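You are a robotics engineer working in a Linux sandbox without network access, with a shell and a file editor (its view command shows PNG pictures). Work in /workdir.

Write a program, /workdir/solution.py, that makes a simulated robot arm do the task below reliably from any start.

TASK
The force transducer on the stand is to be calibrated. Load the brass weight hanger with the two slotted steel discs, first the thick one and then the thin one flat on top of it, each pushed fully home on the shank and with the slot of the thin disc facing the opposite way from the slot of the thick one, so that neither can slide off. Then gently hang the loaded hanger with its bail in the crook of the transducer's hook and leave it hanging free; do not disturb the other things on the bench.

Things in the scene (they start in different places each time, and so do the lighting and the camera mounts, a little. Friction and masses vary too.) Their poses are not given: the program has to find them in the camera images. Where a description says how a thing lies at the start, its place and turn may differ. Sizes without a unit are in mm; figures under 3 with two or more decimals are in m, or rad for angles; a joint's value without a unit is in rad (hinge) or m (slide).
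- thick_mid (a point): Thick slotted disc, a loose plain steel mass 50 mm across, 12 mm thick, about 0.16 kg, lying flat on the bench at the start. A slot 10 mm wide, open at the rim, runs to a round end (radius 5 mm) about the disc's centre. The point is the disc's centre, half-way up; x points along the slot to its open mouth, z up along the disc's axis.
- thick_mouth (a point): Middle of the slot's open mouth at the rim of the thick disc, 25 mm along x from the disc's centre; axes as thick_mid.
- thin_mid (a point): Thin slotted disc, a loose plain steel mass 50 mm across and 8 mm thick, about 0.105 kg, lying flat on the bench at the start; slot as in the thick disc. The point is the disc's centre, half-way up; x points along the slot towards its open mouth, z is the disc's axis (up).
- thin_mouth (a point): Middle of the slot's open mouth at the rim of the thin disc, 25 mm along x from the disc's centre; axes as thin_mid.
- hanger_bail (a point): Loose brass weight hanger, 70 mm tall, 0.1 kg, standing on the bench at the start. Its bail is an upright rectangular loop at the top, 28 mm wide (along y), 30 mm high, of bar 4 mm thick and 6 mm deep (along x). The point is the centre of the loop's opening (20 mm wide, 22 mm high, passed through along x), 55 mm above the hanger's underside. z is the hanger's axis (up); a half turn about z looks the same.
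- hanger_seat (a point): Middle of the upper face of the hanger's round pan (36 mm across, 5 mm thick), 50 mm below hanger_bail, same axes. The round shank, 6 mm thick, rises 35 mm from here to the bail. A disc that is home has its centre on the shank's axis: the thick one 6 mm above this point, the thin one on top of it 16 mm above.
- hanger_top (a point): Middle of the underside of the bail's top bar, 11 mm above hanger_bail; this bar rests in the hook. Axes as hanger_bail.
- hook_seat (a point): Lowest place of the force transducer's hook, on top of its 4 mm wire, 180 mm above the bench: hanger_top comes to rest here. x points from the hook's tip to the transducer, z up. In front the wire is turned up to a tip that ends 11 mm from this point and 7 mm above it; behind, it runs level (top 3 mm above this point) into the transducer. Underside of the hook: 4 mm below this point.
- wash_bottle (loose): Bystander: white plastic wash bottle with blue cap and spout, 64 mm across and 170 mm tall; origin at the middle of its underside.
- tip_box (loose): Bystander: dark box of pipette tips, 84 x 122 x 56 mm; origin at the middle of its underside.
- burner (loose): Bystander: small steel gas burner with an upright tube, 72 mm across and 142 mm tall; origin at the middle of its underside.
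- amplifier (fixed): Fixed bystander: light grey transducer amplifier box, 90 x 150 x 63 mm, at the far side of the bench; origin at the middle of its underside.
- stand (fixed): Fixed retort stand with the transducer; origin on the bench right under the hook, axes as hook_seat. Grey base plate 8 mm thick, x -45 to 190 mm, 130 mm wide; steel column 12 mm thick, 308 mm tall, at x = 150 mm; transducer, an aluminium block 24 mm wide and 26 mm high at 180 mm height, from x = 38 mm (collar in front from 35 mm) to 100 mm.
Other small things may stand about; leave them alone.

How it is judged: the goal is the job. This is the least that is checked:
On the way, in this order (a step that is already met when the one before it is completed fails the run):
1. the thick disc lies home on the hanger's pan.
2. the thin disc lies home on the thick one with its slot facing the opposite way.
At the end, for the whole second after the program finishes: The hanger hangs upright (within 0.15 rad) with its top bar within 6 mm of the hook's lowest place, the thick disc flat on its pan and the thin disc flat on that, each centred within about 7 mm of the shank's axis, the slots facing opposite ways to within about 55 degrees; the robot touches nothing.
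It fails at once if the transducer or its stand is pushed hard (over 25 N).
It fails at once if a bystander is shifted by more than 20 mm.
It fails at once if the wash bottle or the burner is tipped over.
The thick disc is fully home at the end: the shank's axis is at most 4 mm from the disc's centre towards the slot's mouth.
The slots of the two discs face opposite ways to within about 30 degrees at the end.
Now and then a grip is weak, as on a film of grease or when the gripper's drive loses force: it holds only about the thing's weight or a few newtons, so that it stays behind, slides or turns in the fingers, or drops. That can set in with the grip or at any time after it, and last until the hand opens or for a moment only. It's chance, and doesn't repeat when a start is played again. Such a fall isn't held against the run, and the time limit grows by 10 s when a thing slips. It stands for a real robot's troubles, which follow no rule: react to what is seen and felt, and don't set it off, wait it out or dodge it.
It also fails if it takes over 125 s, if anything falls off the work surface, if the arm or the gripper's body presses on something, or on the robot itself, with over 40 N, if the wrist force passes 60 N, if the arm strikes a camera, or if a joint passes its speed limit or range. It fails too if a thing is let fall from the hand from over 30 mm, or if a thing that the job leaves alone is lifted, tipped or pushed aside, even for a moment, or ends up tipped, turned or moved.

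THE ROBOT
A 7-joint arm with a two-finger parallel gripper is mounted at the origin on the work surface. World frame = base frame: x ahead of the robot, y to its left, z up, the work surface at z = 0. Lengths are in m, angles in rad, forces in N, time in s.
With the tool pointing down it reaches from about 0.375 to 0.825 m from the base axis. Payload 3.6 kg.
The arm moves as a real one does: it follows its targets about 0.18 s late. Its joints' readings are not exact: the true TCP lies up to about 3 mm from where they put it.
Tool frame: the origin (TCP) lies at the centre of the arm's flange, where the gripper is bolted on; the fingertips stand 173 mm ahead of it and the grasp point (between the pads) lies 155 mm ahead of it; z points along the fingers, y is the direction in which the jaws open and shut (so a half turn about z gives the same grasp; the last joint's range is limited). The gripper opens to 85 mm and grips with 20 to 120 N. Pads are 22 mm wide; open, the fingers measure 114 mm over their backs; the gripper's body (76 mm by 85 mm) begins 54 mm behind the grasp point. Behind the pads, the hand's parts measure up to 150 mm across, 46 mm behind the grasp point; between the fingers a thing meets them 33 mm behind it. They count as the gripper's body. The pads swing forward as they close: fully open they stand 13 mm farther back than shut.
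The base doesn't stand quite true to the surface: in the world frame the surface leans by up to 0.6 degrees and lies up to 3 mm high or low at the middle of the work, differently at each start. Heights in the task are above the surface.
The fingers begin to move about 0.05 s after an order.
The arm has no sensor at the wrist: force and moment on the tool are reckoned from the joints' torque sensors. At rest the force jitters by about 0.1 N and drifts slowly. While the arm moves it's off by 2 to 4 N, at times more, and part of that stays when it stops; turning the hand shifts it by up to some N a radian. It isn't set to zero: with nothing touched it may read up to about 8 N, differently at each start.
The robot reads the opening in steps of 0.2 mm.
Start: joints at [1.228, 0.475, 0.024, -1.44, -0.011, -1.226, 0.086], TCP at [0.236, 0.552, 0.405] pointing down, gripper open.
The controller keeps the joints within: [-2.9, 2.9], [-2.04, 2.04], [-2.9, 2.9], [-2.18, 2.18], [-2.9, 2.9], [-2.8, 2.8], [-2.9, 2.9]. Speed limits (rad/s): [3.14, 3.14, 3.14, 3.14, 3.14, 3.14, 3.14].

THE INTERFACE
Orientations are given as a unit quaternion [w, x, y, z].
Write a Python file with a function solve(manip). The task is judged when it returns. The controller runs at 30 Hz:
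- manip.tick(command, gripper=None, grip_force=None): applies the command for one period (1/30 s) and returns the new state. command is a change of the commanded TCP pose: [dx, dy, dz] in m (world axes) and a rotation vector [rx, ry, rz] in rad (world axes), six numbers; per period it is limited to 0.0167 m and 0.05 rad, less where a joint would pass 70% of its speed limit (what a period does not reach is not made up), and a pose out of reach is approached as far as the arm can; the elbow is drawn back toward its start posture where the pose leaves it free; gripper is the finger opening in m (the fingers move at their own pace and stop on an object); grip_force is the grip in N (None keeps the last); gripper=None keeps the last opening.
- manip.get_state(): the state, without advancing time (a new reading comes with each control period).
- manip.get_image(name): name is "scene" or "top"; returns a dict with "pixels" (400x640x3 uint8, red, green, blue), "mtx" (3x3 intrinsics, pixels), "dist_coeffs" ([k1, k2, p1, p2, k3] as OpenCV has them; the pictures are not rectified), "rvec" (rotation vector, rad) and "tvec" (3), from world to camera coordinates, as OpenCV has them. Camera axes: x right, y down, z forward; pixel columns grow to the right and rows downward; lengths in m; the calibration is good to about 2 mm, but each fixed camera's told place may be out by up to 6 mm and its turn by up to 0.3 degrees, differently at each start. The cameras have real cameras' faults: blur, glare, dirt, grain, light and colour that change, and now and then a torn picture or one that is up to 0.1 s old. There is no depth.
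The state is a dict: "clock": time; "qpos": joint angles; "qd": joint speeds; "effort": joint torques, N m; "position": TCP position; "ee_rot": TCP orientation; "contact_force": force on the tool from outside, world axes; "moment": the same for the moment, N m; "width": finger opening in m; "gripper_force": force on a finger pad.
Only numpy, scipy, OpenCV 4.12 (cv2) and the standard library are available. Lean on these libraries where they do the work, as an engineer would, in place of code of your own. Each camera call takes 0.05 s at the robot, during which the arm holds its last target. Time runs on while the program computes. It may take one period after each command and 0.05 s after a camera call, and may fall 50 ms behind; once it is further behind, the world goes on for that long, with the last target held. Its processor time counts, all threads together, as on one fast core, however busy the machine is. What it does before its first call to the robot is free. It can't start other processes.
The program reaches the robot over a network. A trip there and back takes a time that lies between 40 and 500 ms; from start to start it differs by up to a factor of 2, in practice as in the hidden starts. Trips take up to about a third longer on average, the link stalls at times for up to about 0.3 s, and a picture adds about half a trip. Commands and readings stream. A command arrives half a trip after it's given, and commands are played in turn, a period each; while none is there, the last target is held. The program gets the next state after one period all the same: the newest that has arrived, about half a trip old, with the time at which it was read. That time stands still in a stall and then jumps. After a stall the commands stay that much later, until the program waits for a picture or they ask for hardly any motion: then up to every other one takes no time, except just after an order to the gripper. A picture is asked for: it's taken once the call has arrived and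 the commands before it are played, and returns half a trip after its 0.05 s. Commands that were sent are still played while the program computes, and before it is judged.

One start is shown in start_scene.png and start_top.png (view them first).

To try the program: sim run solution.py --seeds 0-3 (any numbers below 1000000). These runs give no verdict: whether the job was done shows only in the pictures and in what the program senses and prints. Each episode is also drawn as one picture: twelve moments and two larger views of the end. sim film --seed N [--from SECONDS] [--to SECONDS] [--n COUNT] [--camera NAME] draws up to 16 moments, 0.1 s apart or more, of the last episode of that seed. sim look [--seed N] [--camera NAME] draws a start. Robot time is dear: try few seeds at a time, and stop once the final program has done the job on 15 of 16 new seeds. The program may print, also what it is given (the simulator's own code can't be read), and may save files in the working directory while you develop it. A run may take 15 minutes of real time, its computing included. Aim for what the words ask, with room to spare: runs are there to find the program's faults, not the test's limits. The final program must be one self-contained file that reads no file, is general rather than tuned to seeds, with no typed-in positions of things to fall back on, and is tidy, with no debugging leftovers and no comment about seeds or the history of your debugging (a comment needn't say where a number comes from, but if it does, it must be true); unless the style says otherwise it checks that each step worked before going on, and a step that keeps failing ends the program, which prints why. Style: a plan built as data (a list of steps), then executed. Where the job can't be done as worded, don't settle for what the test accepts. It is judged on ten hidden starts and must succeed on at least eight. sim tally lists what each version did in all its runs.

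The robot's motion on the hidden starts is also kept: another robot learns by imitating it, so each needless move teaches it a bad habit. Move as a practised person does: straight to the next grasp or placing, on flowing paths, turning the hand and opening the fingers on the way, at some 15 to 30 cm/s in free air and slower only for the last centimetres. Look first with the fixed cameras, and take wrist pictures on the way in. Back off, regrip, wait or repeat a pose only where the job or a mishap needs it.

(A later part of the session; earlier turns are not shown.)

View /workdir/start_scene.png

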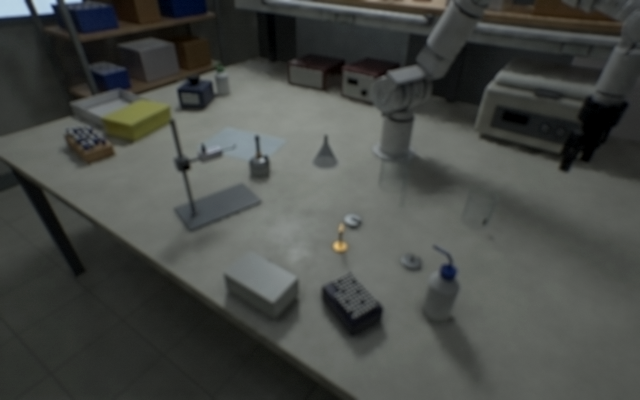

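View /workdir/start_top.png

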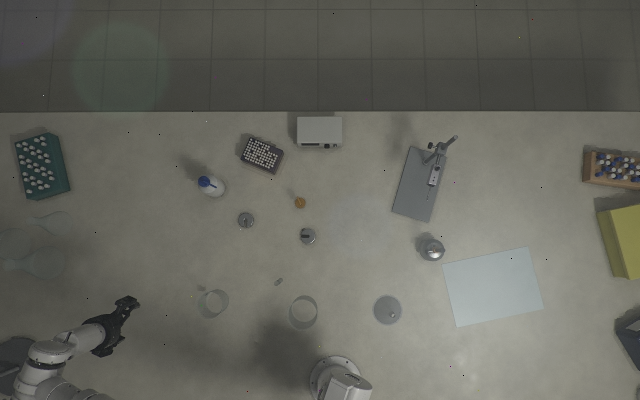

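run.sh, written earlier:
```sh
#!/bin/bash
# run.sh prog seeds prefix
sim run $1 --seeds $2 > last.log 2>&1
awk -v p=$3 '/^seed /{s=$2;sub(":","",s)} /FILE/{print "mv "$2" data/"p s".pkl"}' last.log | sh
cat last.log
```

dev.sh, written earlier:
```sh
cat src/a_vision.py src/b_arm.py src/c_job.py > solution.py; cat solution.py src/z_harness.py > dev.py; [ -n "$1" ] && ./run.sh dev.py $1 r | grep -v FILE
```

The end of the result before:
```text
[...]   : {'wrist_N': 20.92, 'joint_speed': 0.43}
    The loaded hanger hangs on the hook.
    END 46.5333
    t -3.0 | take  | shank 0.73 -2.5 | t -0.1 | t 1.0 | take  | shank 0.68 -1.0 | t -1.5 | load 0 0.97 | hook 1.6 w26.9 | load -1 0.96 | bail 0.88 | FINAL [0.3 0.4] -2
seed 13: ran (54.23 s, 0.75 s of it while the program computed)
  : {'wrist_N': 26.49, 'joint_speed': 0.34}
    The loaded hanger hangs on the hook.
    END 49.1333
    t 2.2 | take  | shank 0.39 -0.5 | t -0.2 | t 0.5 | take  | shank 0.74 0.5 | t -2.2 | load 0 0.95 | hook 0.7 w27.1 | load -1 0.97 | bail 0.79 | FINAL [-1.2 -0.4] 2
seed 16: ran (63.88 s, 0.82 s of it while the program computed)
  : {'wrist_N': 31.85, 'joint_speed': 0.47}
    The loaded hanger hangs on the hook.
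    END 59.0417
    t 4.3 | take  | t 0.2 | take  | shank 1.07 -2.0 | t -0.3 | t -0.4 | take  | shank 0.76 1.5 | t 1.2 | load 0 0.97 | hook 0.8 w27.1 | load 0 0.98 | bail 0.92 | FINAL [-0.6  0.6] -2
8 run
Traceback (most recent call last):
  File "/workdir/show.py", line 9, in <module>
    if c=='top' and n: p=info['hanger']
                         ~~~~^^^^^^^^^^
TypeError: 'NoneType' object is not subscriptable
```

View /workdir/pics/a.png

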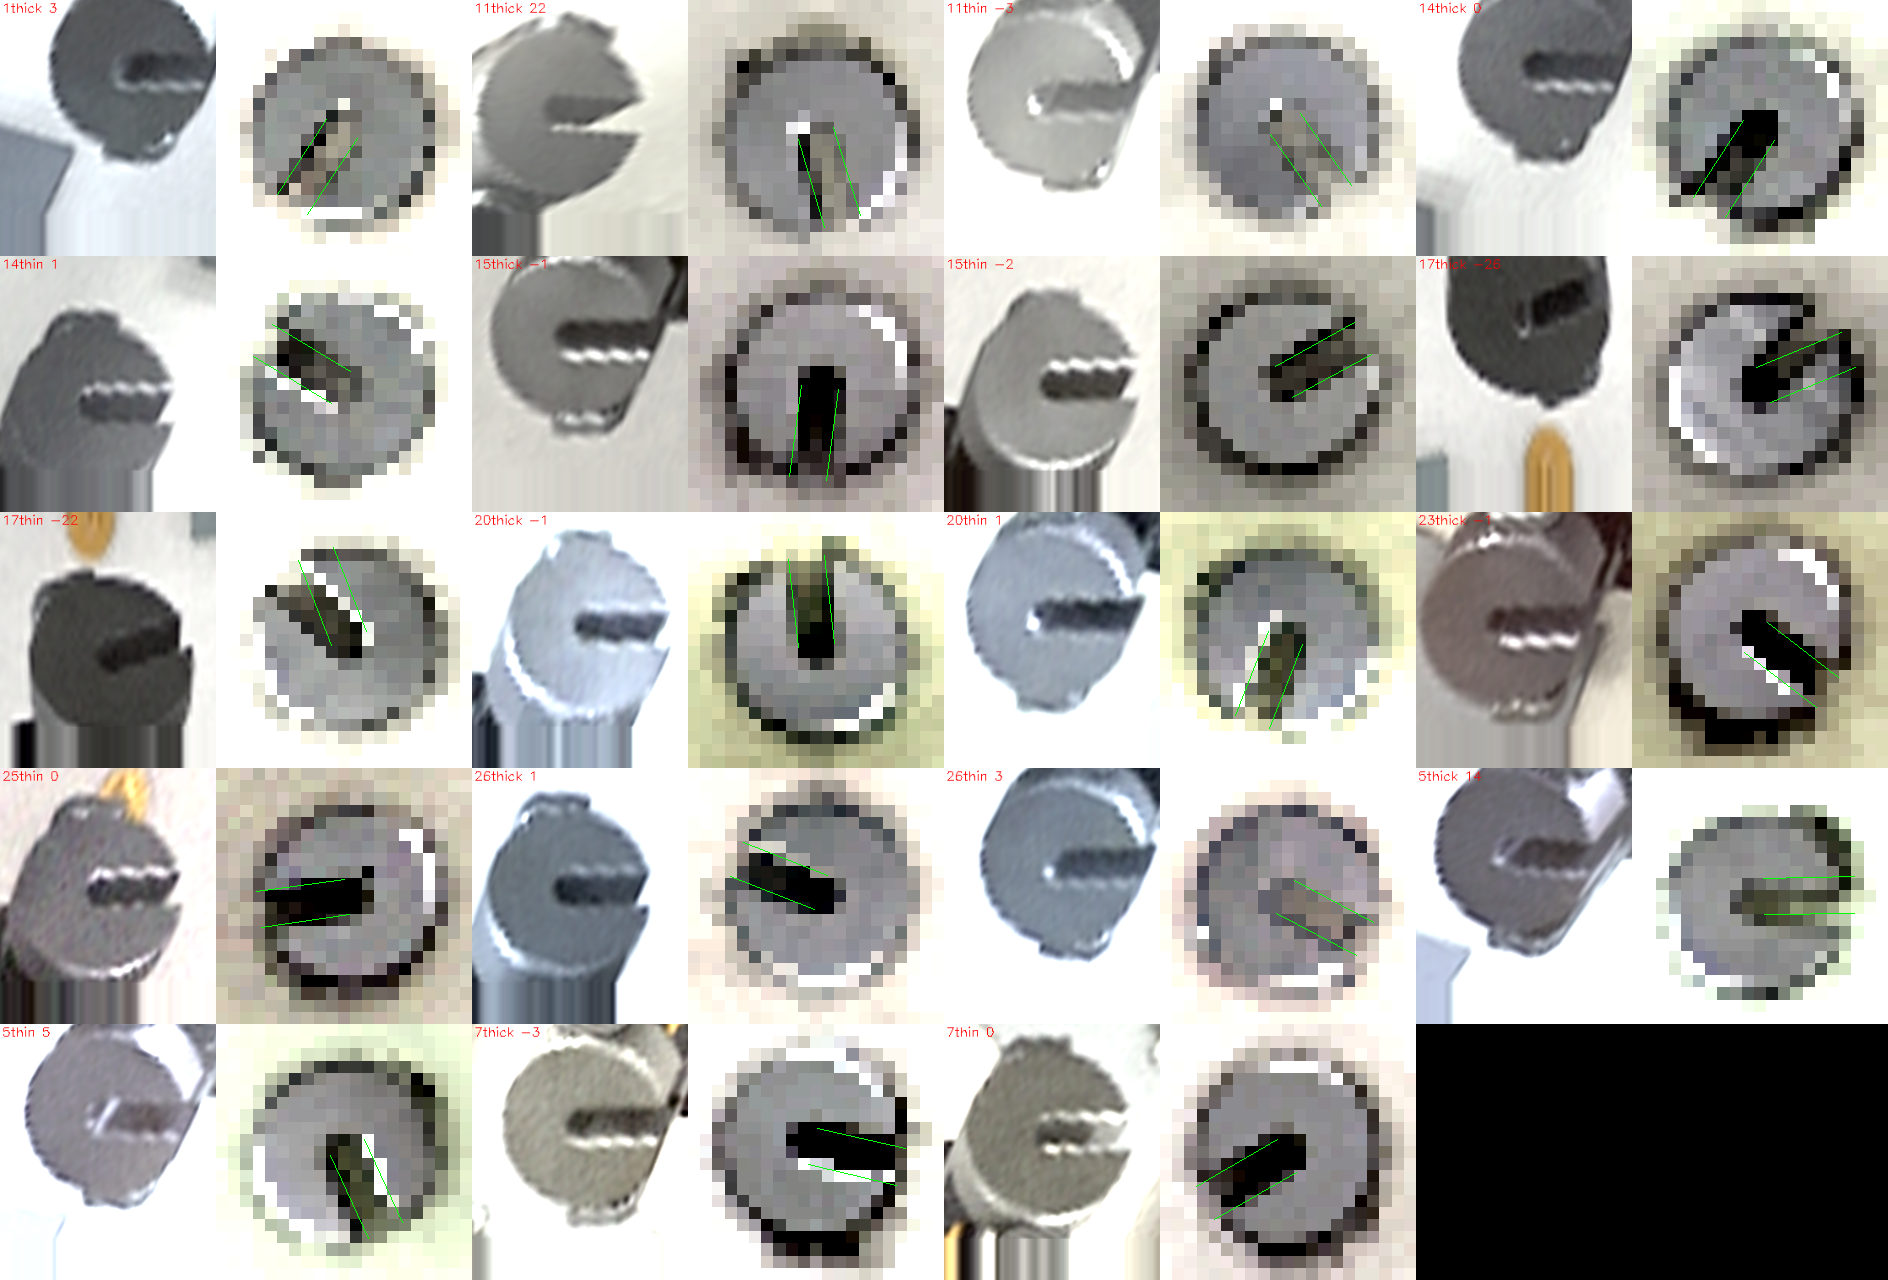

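```bash
cd /workdir; python3 - <<'E'
s=open('src/z_harness.py').read()
a=s.index("        if getattr(j,'discs'");b=s.index("        s.pics.append")
s=s[:a]+"        if hasattr(j,'thin'): info=dict(x=j.survey.x.copy(),hanger=j.where(j.hanger),yaw=j.hanger.yaw,stand=j.where(j.stand,.18),syaw=j.stand.yaw,blur=j.blur)\n"+s[b:]
open('src/z_harness.py','w').write(s)
s=open('show.py').read()
s=s.replace("T=[]\n    for n,c,im,st,info in pics[5:]:\n","T=[];last=None\n    for n,c,im,st,info in pics[5:]:\n        if (n,c)==last==('recover','top'):continue\n        last=(n,c);here=[l[1][:3] for l in log if l[3]['clock']<st['clock'] and l[3]['gripper_force']>20][-1];info=info or dict(hanger=here*[1,1,0],stand=here-[0,0,.15])\n").replace("p=info['hanger']","p=here*[1,1,0]")
open('show.py','w').write(s)
E
python3 show.py 3 4 8 9 10 11 13 16; python3 tr.py 8 34 52 3 | awk '$NF>0.9 || NR%6==0'
```

View /workdir/pics/a.png

```text
set_down_ 34.07 [609.8  72.1 188.3] [ 0.1 -0.1  1.8] [-1.2  0.   0.1] 35.0 48.4 41.4
set_down_ 34.18 [609.8  72.1 187.9] [ 0.1 -0.1  1.7] [-1.6 -0.5  0.4] 35.0 48.4 41.4
set_down_ 34.29 [609.8  72.1 187.5] [ 0.1 -0.1  1.7] [-1.6  0.9  1.1] 35.0 48.4 41.4
set_down_ 34.39 [609.8  72.1 187.1] [ 0.1 -0.1  1.7] [-2.2  1.2  1.2] 35.0 48.4 41.4
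set_down_ 34.48 [609.8  72.1 186.7] [ 0.1 -0.1  1.7] [-1.9  2.1  1.4] 35.0 48.4 41.4
set_down_ 34.58 [609.8  72.1 186.3] [ 0.1 -0.   2. ] [-1.8  2.4  4.6] 35.0 48.4 41.6
set_down_ 34.69 [609.8  72.1 188.9] [ 0.1  0.  -0.7] [-1.5  2.4  6.8] 48.4 48.4 42.0
set_down_ 34.78 [609.8  72.1 188.9] [ 0.1  0.1 -0.8] [-1.3  2.4  9.5] 52.2 48.4 42.3
set_down_ 34.88 [609.8  72.1 188.9] [ 0.2  0.1 -0.8] [-2.1  2.4 12.5] 56.0 48.4 42.6
set_down_ 34.98 [609.8  72.1 188.9] [ 0.2  0.1 -0.8] [-2.9  2.3 14.4] 59.7 48.4 42.9
pick_hang 35.19 [609.8  72.1 192.5] [-0.2  0.1 -5.1] [-0.5  2.3  3.1] 61.0 55.9 0.0
pick_hang 35.79 [610.8  72.5 214.5] [-2.  -0.5 -7.8] [0.1 1.2 2.2] 60.7 61.1 0.0
pick_hang 36.38 [612.   73.  214.5] [ 0.7 -0.2  0.7] [-0.1 -2.  -0.9] 48.0 48.2 0.0
pick_hang 36.99 [612.   73.  214.5] [ 0.7 -4.1  0.8] [ 1.9 -1.   2.3] 26.0 37.7 0.0
pick_hang 37.28 [612.   73.  214.5] [-1.   3.8  1.2] [ 1.4 -2.3 -3.3] 13.0 27.1 39.6
pick_hang 37.39 [612.   73.  214.5] [-0.8  2.8  1.1] [ 0.2 -0.1 -1.6] 13.0 27.1 39.8
offer_han 37.49 [612.   73.  217.3] [-0.4  1.7 -1.6] [ 1.  -1.9  1.8] 13.0 27.1 39.9
offer_han 37.59 [612.   73.  227.1] [ -0.1   1.  -11.4] [ 0.6 -1.9  4.5] 13.0 27.1 40.3
offer_han 37.67 [612.  73. 244.] [ -0.1   0.5 -28.6] [-0.2 -0.1  3.6] 13.0 27.2 29.9
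offer_han 37.78 [612.   73.  263.6] [ -0.    0.1 -48.4] [-1.3  0.   1.4] 13.0 27.2 28.9
offer_han 37.88 [612.   73.  283.2] [ -0.   -0.1 -67.6] [-1.5 -1.  -1.7] 13.0 27.2 28.2
offer_han 37.99 [612.   73.  302.8] [ -0.3  -0.5 -79.7] [ 2.1 -1.3 -2.3] 13.0 27.2 22.3
offer_han 38.08 [611.6  72.4 315.9] [  0.2  -0.3 -79.7] [ 1.6 -1.   1. ] 13.0 27.1 15.5
recover 38.19 [611.5  72.3 315.5] [  0.6  -0.3 -57.7] [ 1.5 -1.2  0.6] 13.0 13.5 0.0
recover 38.79 [611.5  72.3 315.5] [ 0.  -0.2 -0.9] [1.5 0.1 1.2] 31.2 19.4 0.0
recover 39.39 [611.5  72.3 315.5] [-0.1 -0.1  1. ] [0.2 0.9 1.6] 54.5 42.7 0.0
recover 39.98 [604.8  78.9 369.2] [  6.7  -6.7 -52.6] [ 1.  -0.8  0.9] 61.0 61.1 0.0
recover 40.59 [526.4 156.4 376.1] [ 73.4 -75.    2.6] [ 0.2 -0.9  0.6] 61.0 61.1 0.0
recover 41.19 [471.1 211.  360.2] [ 44.3 -41.   13.7] [ 0.3  1.1 -0.1] 61.0 61.1 0.0
square_up 43.18 [473.4 208.7 357.6] [-3.2  3.   2.3] [ 3.  -2.2  1.9] 61.0 61.1 0.0
square_up 43.79 [534.8 146.6 309.6] [-50.8  52.   39.5] [2.6 1.  2.9] 69.0 61.1 0.0
square_up 44.39 [604.2  76.6 234.4] [-42.3  42.6  54.2] [4.3 0.  2.1] 84.0 79.2 0.0
square_up 44.99 [610.1  70.7 180.8] [-0.3  1.2 25.8] [2.8 0.7 2.6] 84.0 84.0 0.0
square_up 45.58 [610.1  70.7 180.8] [ 0.2 -0.1  0.3] [1.  0.1 1.1] 84.0 84.0 0.0
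square_up 46.19 [610.1  70.7 180.8] [-0.6 -0.2 -0.5] [4.  0.1 1.5] 60.9 72.6 0.0
square_up 46.79 [610.1  70.7 180.8] [ 0.1 -0.1 -0.1] [3.7 0.5 0.9] 35.0 49.5 0.0
square_up 46.89 [610.1  70.7 180.8] [0.4 0.1 0.2] [ 3.   1.4 14.6] 35.0 45.4 43.4
recover 46.99 [610.1  70.7 180.8] [0.3 0.2 0.3] [3.7 1.7 3.1] 45.4 45.4 41.8
recover 47.08 [610.1  70.7 180.8] [0.3 0.1 0.3] [3.9 1.9 4.1] 49.3 45.4 41.9
recover 47.19 [610.1  70.7 180.8] [0.3 0.1 0.3] [4.2 1.9 4.5] 53.2 45.4 41.9
recover 47.28 [610.1  70.7 180.8] [0.3 0.1 0.3] [4.3 1.8 5. ] 57.1 45.4 42.0
recover 47.39 [610.1  70.7 180.8] [-0.1  0.1 -0.3] [2.7 0.4 0.2] 61.0 49.1 0.0
recover 47.99 [591.8  88.8 272.8] [ 17.5 -18.5 -82.6] [ 2.5 -1.1  0.8] 61.0 61.1 0.0
recover 48.57 [506.1 173.9 335.2] [ 69.7 -68.  -46.1] [ 2.2 -1.2  0.3] 61.0 61.1 0.0
recover 49.19 [469.  210.7 360. ] [ 18.1 -16.3 -11.9] [3.8 0.5 1.3] 61.0 61.1 0.0
square_up 51.08 [481.1 198.7 350.6] [-12.2  11.8   9.3] [4.4 0.3 0.5] 61.0 61.1 0.0
square_up 51.68 [560.6 119.9 289.2] [-61.6  61.6  47.9] [3.8 0.9 2.6] 74.7 64.3 0.0
```

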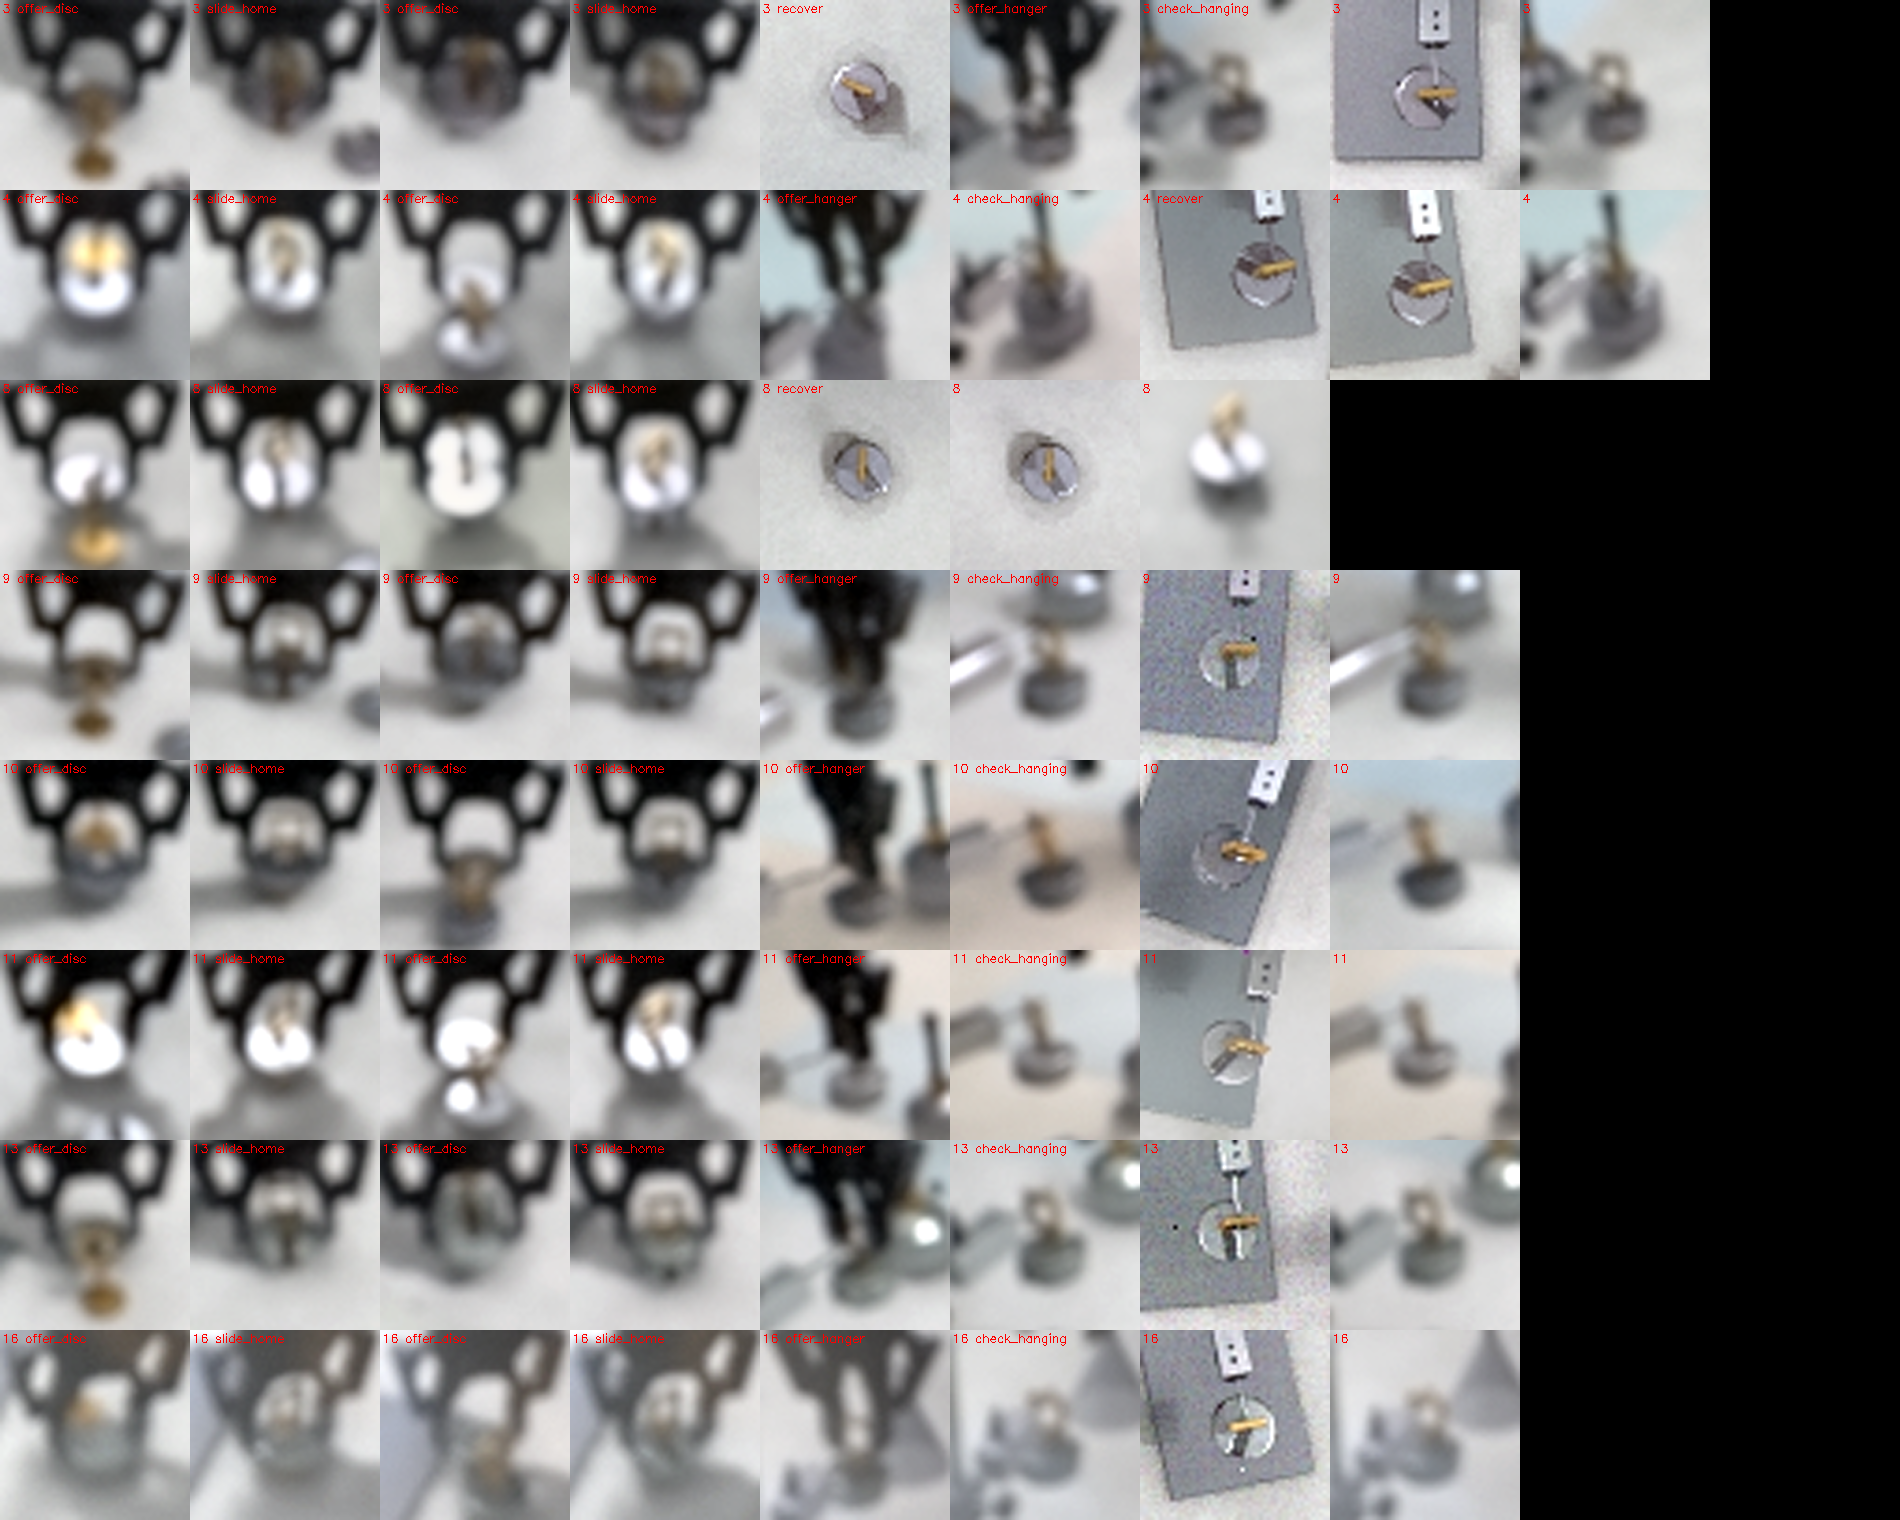

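```bash
cd /workdir; python3 - <<'E'
import pickle,numpy as np
for s in (3,4,9,10,11,13,16):
    log,_=pickle.load(open(f'data/r{s}.pkl','rb'))
    print(s,[(n,round(min(l[3]['gripper_force'] for l in log if l[0]==n),1)) for n in('offer_disc','slide_home','offer_hanger','hook_on')])
def sub(f,*prs):
    s=open(f).read()
    for a,b in prs:
        assert a in s,a
        s=s.replace(a,b)
    open(f,'w').write(s)
sub('src/b_arm.py',('< GRIP_FORCE / 2:','< WEAK_FORCE:'),('GRIP_FORCE = 40\n','GRIP_FORCE, WEAK_FORCE = 40, 32\n'),
('if length(delta[:2]) > 0.004 else','if length(delta[:2]) > 0.004 or abs(delta[3]) > 0.1 else'),
('''            if all(length(s["position"] - self.pose[:3]) < tolerance for s in self.recent[-4:]):''','''            if all(length(s["position"] - self.pose[:3]) < tolerance
                   and abs(wrap(tool_yaw(s) - self.pose[3])) < 0.015 + 3 * tolerance for s in self.recent[-4:]):'''),
('def grip(self, width):','def grip(self, width, tolerance=0.0035):'),('- width) > 0.0035:','- width) > tolerance:'),
('''            if np.ptp(widths) < 0.0003 and widths[-1] < width + 0.003:''','''            rising = self.recent[-1]["gripper_force"] - self.recent[-3]["gripper_force"]
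            if np.ptp(widths) < 0.0003 and widths[-1] < width + 0.003 and rising < 3:'''))
sub('src/c_job.py',('> GRIP_FORCE / 2','> WEAK_FORCE'),('''        arm.grip(DISC_W)
        arm.release(SNUG''','''        arm.grip(DISC_W, 0.007)
        arm.release(SNUG'''),('misfit > 1.1','misfit > 1.2'),
('''self.posts(self.hanger), rise=0.025, drop=0,
                         run_in''','''self.posts(self.hanger), (DISC_R, BAIL_GRIP),
                         rise=0.015, drop=0, run_in'''),
('''        sag, clearness = self.sight_load''','''        _, clearness = self.sight_load'''),('clearness < 0.4 or sag > 0.015','clearness < 0.35'),
('''        arm, thing = self.arm, self.in_hand
        if arm.held_width:''','''        arm, thing = self.arm, self.in_hand
        aloft = thing is not None and arm.state["position"][2] > self.gripped_at[2] + 0.04
        if arm.held_width:'''),('self.jolted = arm.held_width is None','self.jolted = aloft and arm.held_width is None'))
sub('src/b_arm.py',('''    if load:
        parts.append((0, 0, 0, load[0], tips + load[1]))
''','''    if load:
        parts.append((0, 0, 0, load[0], tips + load[1]))
'''))
sub('src/a_vision.py',('''    data, flat, colour = linear_light(rgb), ramps(uv), balanced(rgb)
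''','''    data, flat, colour = linear_light(rgb) / linear_light(exposure(scene.rgb)), ramps(uv), balanced(rgb)
'''),('shades / linear_light(exposure(scene.rgb))','shades'),
('np.sum(regress(draw(parts, p), data, area)[0] ** 2) for parts','np.sum(np.abs(regress(draw(parts, p), data @ TINTED, area)[0]) ** 1.3) for parts'),
('''    # Shadows and shine upset brightness far more than they upset the brass's tint.
    channels = np.array([[0.3, 3], [0.3, 0], [0.3, -3]])
''',''),('@ channels','@ TINTED'),
('STEP = 0.002\n','''STEP = 0.002

# From red, green and blue to brightness and a stressed brass tint, which shadows and shine upset far less.
TINTED = np.array([[0.3, 3], [0.3, 0], [0.3, -3]])
'''))
E
cp solution.py old.py; bash dev.sh; cat > t6.py <<'E'
from solution import *
import old,pickle
np.set_printoptions(precision=2,suppress=True,linewidth=220)
for s in range(28):
    d=pickle.load(open(f'data/s{s}.pkl','rb'));top=Photo(d['top'][:3]);sc=Photo(d['scene'][:2]);pg=top.plan_view(SEARCH_AREA,.008)
    h=[cylinder(xy,.036,-.005,.017) for xy,_ in find_rings(*pg,2)];p=find_pan(top,*pg);a=fit_hanger(sc,p,h);b=old.fit_hanger(sc,p,h)
    print(s,np.array([a[1],np.degrees(wrap(a[1]-b[1],np.pi)),a[2]]),a[0]-b[0],fit_transducer(top,find_stand(top,*pg)),end='\n' if s%2 else '   ||  ')
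E
OMP_NUM_THREADS=1 python3 t6.py
cat > src/y_inject.py <<'E'

FAULTS=@@
_tick=Spy.tick;CNT={}
def tick(s,c,g=None,f=None):
    n=s.ctx();j=s.job;who='hanger' if j.thin.done else 'thin' if j.thick.done else 'thick'
    if CNT.get('k')!=(n,who):CNT['k']=(n,who);CNT['n']=0
    CNT['n']+=1;weak=False
    if FAULTS and FAULTS[0][:2]==(n,who) and CNT['n']>=FAULTS[0][2]:CNT['on']=[FAULTS.pop(0)[3],8]
    if CNT.get('on') and CNT['on'][1]>0:
        CNT['on'][1]-=1
        if CNT['on'][0]=='drop':g=max(g,(.028 if who=='hanger' else .05)+.001)
        else:weak=True
    st=_tick(s,c,g,f)
    return dict(st,gripper_force=10.) if weak else st
Spy.tick=tick
MISS=##
_dp=Job.disc_pose;_sh=Job.slide_home
def slide_home(self,disc,lift):
    k='thick' if disc is self.thick else 'thin'
    if k in MISS:
        MISS.remove(k);Job.disc_pose=lambda s,d,a,b:_dp(s,d,a,b)+[*(.007*unit(s.ways[d]+1.57)),0,0]
    try:_sh(self,disc,lift)
    finally:Job.disc_pose=_dp
Job.slide_home=slide_home
E
cat > inj.sh <<'E'
bash dev.sh; (cat dev.py; sed "s/@@/$2/;s/##/$3/" src/y_inject.py) > inj.py; ./run.sh inj.py $1 r | grep -v -e FILE -e drawn -e printed: | sed "s,peaks (.*),,"
E
bash inj.sh 12 "[]" "['thick','thin']"
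bash inj.sh 14 "[('offer_disc','thick',25,'drop'),('offer_disc','thin',30,'drop'),('offer_hanger','hanger',28,'drop')]" "[]"
bash inj.sh 15 "[('offer_disc','thick',45,'weak'),('offer_disc','thin',55,'weak'),('offer_hanger','hanger',75,'weak')]" "[]"; python3 show.py 12 14 15
```

View /workdir/pics/a.png

```text
3 [('offer_disc', 39.4), ('slide_home', 41.3), ('offer_hanger', 39.3), ('hook_on', 39.6)]
4 [('offer_disc', 41.1), ('slide_home', 41.3), ('offer_hanger', 39.5), ('hook_on', 39.7)]
9 [('offer_disc', 39.3), ('slide_home', 41.4), ('offer_hanger', 39.2), ('hook_on', 39.6)]
10 [('offer_disc', 40.8), ('slide_home', 41.4), ('offer_hanger', 39.3), ('hook_on', 39.6)]
11 [('offer_disc', 39.9), ('slide_home', 41.4), ('offer_hanger', 39.3), ('hook_on', 39.6)]
13 [('offer_disc', 40.0), ('slide_home', 41.4), ('offer_hanger', 39.4), ('hook_on', 39.7)]
16 [('offer_disc', 40.9), ('slide_home', 41.3), ('offer_hanger', 39.3), ('hook_on', 39.7)]
0 [2.25 2.59 1.81] [ 0.   -0.01] [ 0.44 -0.9 ]   ||  1 [2.1  7.37 1.84] [-0.01 -0.01] [-0.26 -1.  ]
2 [ 2.6  13.62  1.69] [ 0.   -0.02] [ 0.07 -0.86]   ||  3 [  3.02 -30.4    2.02] [ 0.01 -0.19] [-0.11  0.13]
4 [2.58 2.87 1.83] [-0.01 -0.01] [ 0.16 -1.12]   ||  5 [2.86 2.01 1.56] [ 0.01 -0.01] [ 0.69 -0.62]
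6 [-0.06 -0.01  1.57] [ 0.01 -0.01] [ 0.21 -0.58]   ||  7 [ 1.79 -7.61  1.98] [ 0.01 -0.07] [ 0.38 -0.4 ]
8 [ 1.5  -3.44  1.85] [-0.01  0.  ] [ 0.43 -0.86]   ||  9 [ 0.24 -1.06  1.55] [ 0.01 -0.01] [-0.11 -0.68]
10 [0.63 6.97 1.63] [0.02 0.03] [ 0.79 -0.79]   ||  11 [ 1.45 -0.11  1.82] [-0.    0.02] [-0.15 -0.28]
12 [ 0.99 -0.18  1.59] [-0.  0.] [ 0.04 -0.01]   ||  13 [ 0.6  -3.56  1.65] [ 0. -0.] [ 0.07 -0.78]
14 [ 0.9  -0.49  1.6 ] [-0.   -0.01] [-0.   -0.31]   ||  15 [ 0.2  -3.6   1.79] [0. 0.] [ 0.85 -0.46]
16 [ 1.31 -1.24  1.66] [ 0.   -0.01] [-0.25 -0.43]   ||  17 [ 0.13 -2.04  1.53] [ 0.01 -0.01] [ 0.67 -0.49]
18 [2.46 3.37 1.6 ] [ 0.01 -0.06] [ 0.52 -0.04]   ||  19 [2.63 4.04 1.71] [-0. -0.] [0.83 0.01]
20 [2.01 1.   1.96] [-0.    0.01] [-0.28 -0.23]   ||  21 [-0.04  1.    1.69] [-0. -0.] [ 0.07 -1.02]
22 [3.02 0.92 1.8 ] [ 0. -0.] [-0.14 -1.04]   ||  23 [ 0.24 -2.25  1.61] [-0.01 -0.01] [-0.06 -0.49]
24 [2.53 4.12 1.66] [ 0.01 -0.  ] [ 1.15 -0.65]   ||  25 [ 2.01 -4.08  1.55] [ 0.01 -0.05] [ 0.06 -1.08]
26 [ 3.05 -5.02  1.53] [-0.04  0.03] [ 0.19 -0.58]   ||  27 [2.59 2.75 1.73] [ 0.02 -0.03] [ 0.22 -0.23]
seed 12: ran (103.5 s, 1.34 s of it while the program computed)
  : {'wrist_N': 24.52, 'joint_speed': 0.6}
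    Loading the thick disc, attempt 1: the grip went weak.
    Loading the thick disc, attempt 2: the slot missed the shank.
    Loading the thin disc, attempt 1: the slot missed the shank.
    The loaded hanger hangs on the hook.
    END 98.35
    t 2.0 | take  | t 0.2 | take  | shank 1.54 -5.0 | t 0.5 | take  | shank 0.89 1.0 | t -1.0 | t -1.9 | take  | shank 1.39 -1.5 | bail 0.94 | t 0.6 | take  | shank 0.64 1.0 | t 0.2 | load 1 0.91 | hook 0.8 w27.1 | load 0 0.93 | bail 0.88 | FINAL [ 1.7 -4. ] -1
1 run
seed 14: ran (105.5 s, 1.27 s of it while the program computed)
  : {'wrist_N': 30.76, 'joint_speed': 0.44}
    Loading the thick disc, attempt 1: the grip went weak.
    While setting it down, it slipped out of the fingers.
    Loading the thin disc, attempt 1: the grip went weak.
    While setting it down, it slipped out of the fingers.
    Hanging the hanger, attempt 1: the grip went weak.
    While setting it down, it slipped out of the fingers.
    Hanging the hanger, attempt 2: the hanger has slid down in the fingers.
    The loaded hanger hangs on the hook.
    END 100.175
    t 0.2 | take  | t 0.4 | take  | shank 0.76 1.0 | t -1.3 | t -0.1 | take  | bail 0.95 | t 0.7 | take  | shank 0.55 -1.0 | t -0.2 | bail 0.19 | bail 0.86 | load 8 0.93 | bail 0.22 | bail 0.88 | load 1 0.92 | hook -0.4 w27.1 | load 12 0.91 | bail 0.87 | FINAL [-1.  -0.6] 5
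1 run
seed 15: ran (117.47 s, 1.31 s of it while the program computed)
  : {'wrist_N': 28.66, 'joint_speed': 0.4}
    Loading the thick disc, attempt 1: the grip went weak.
    Loading the thin disc, attempt 1: the grip went weak.
    Loading the thin disc, attempt 2: the grip went weak.
    Hanging the hanger, attempt 1: the grip went weak.
    The loaded hanger hangs on the hook.
    END 112.3667
    t 0.1 | take  | t 0.0 | take  | t -0.6 | take  | shank 0.81 1.0 | t -0.7 | t 0.6 | take  | bail 0.96 | t -0.3 | take  | bail 0.95 | t -0.2 | take  | shank 0.73 1.5 | bail 0.02 | bail 0.95 | load 3 0.97 | hook -0.6 w27.1 | load 3 0.97 | bail 0.95 | FINAL [-1. -0.] 7
1 run
```

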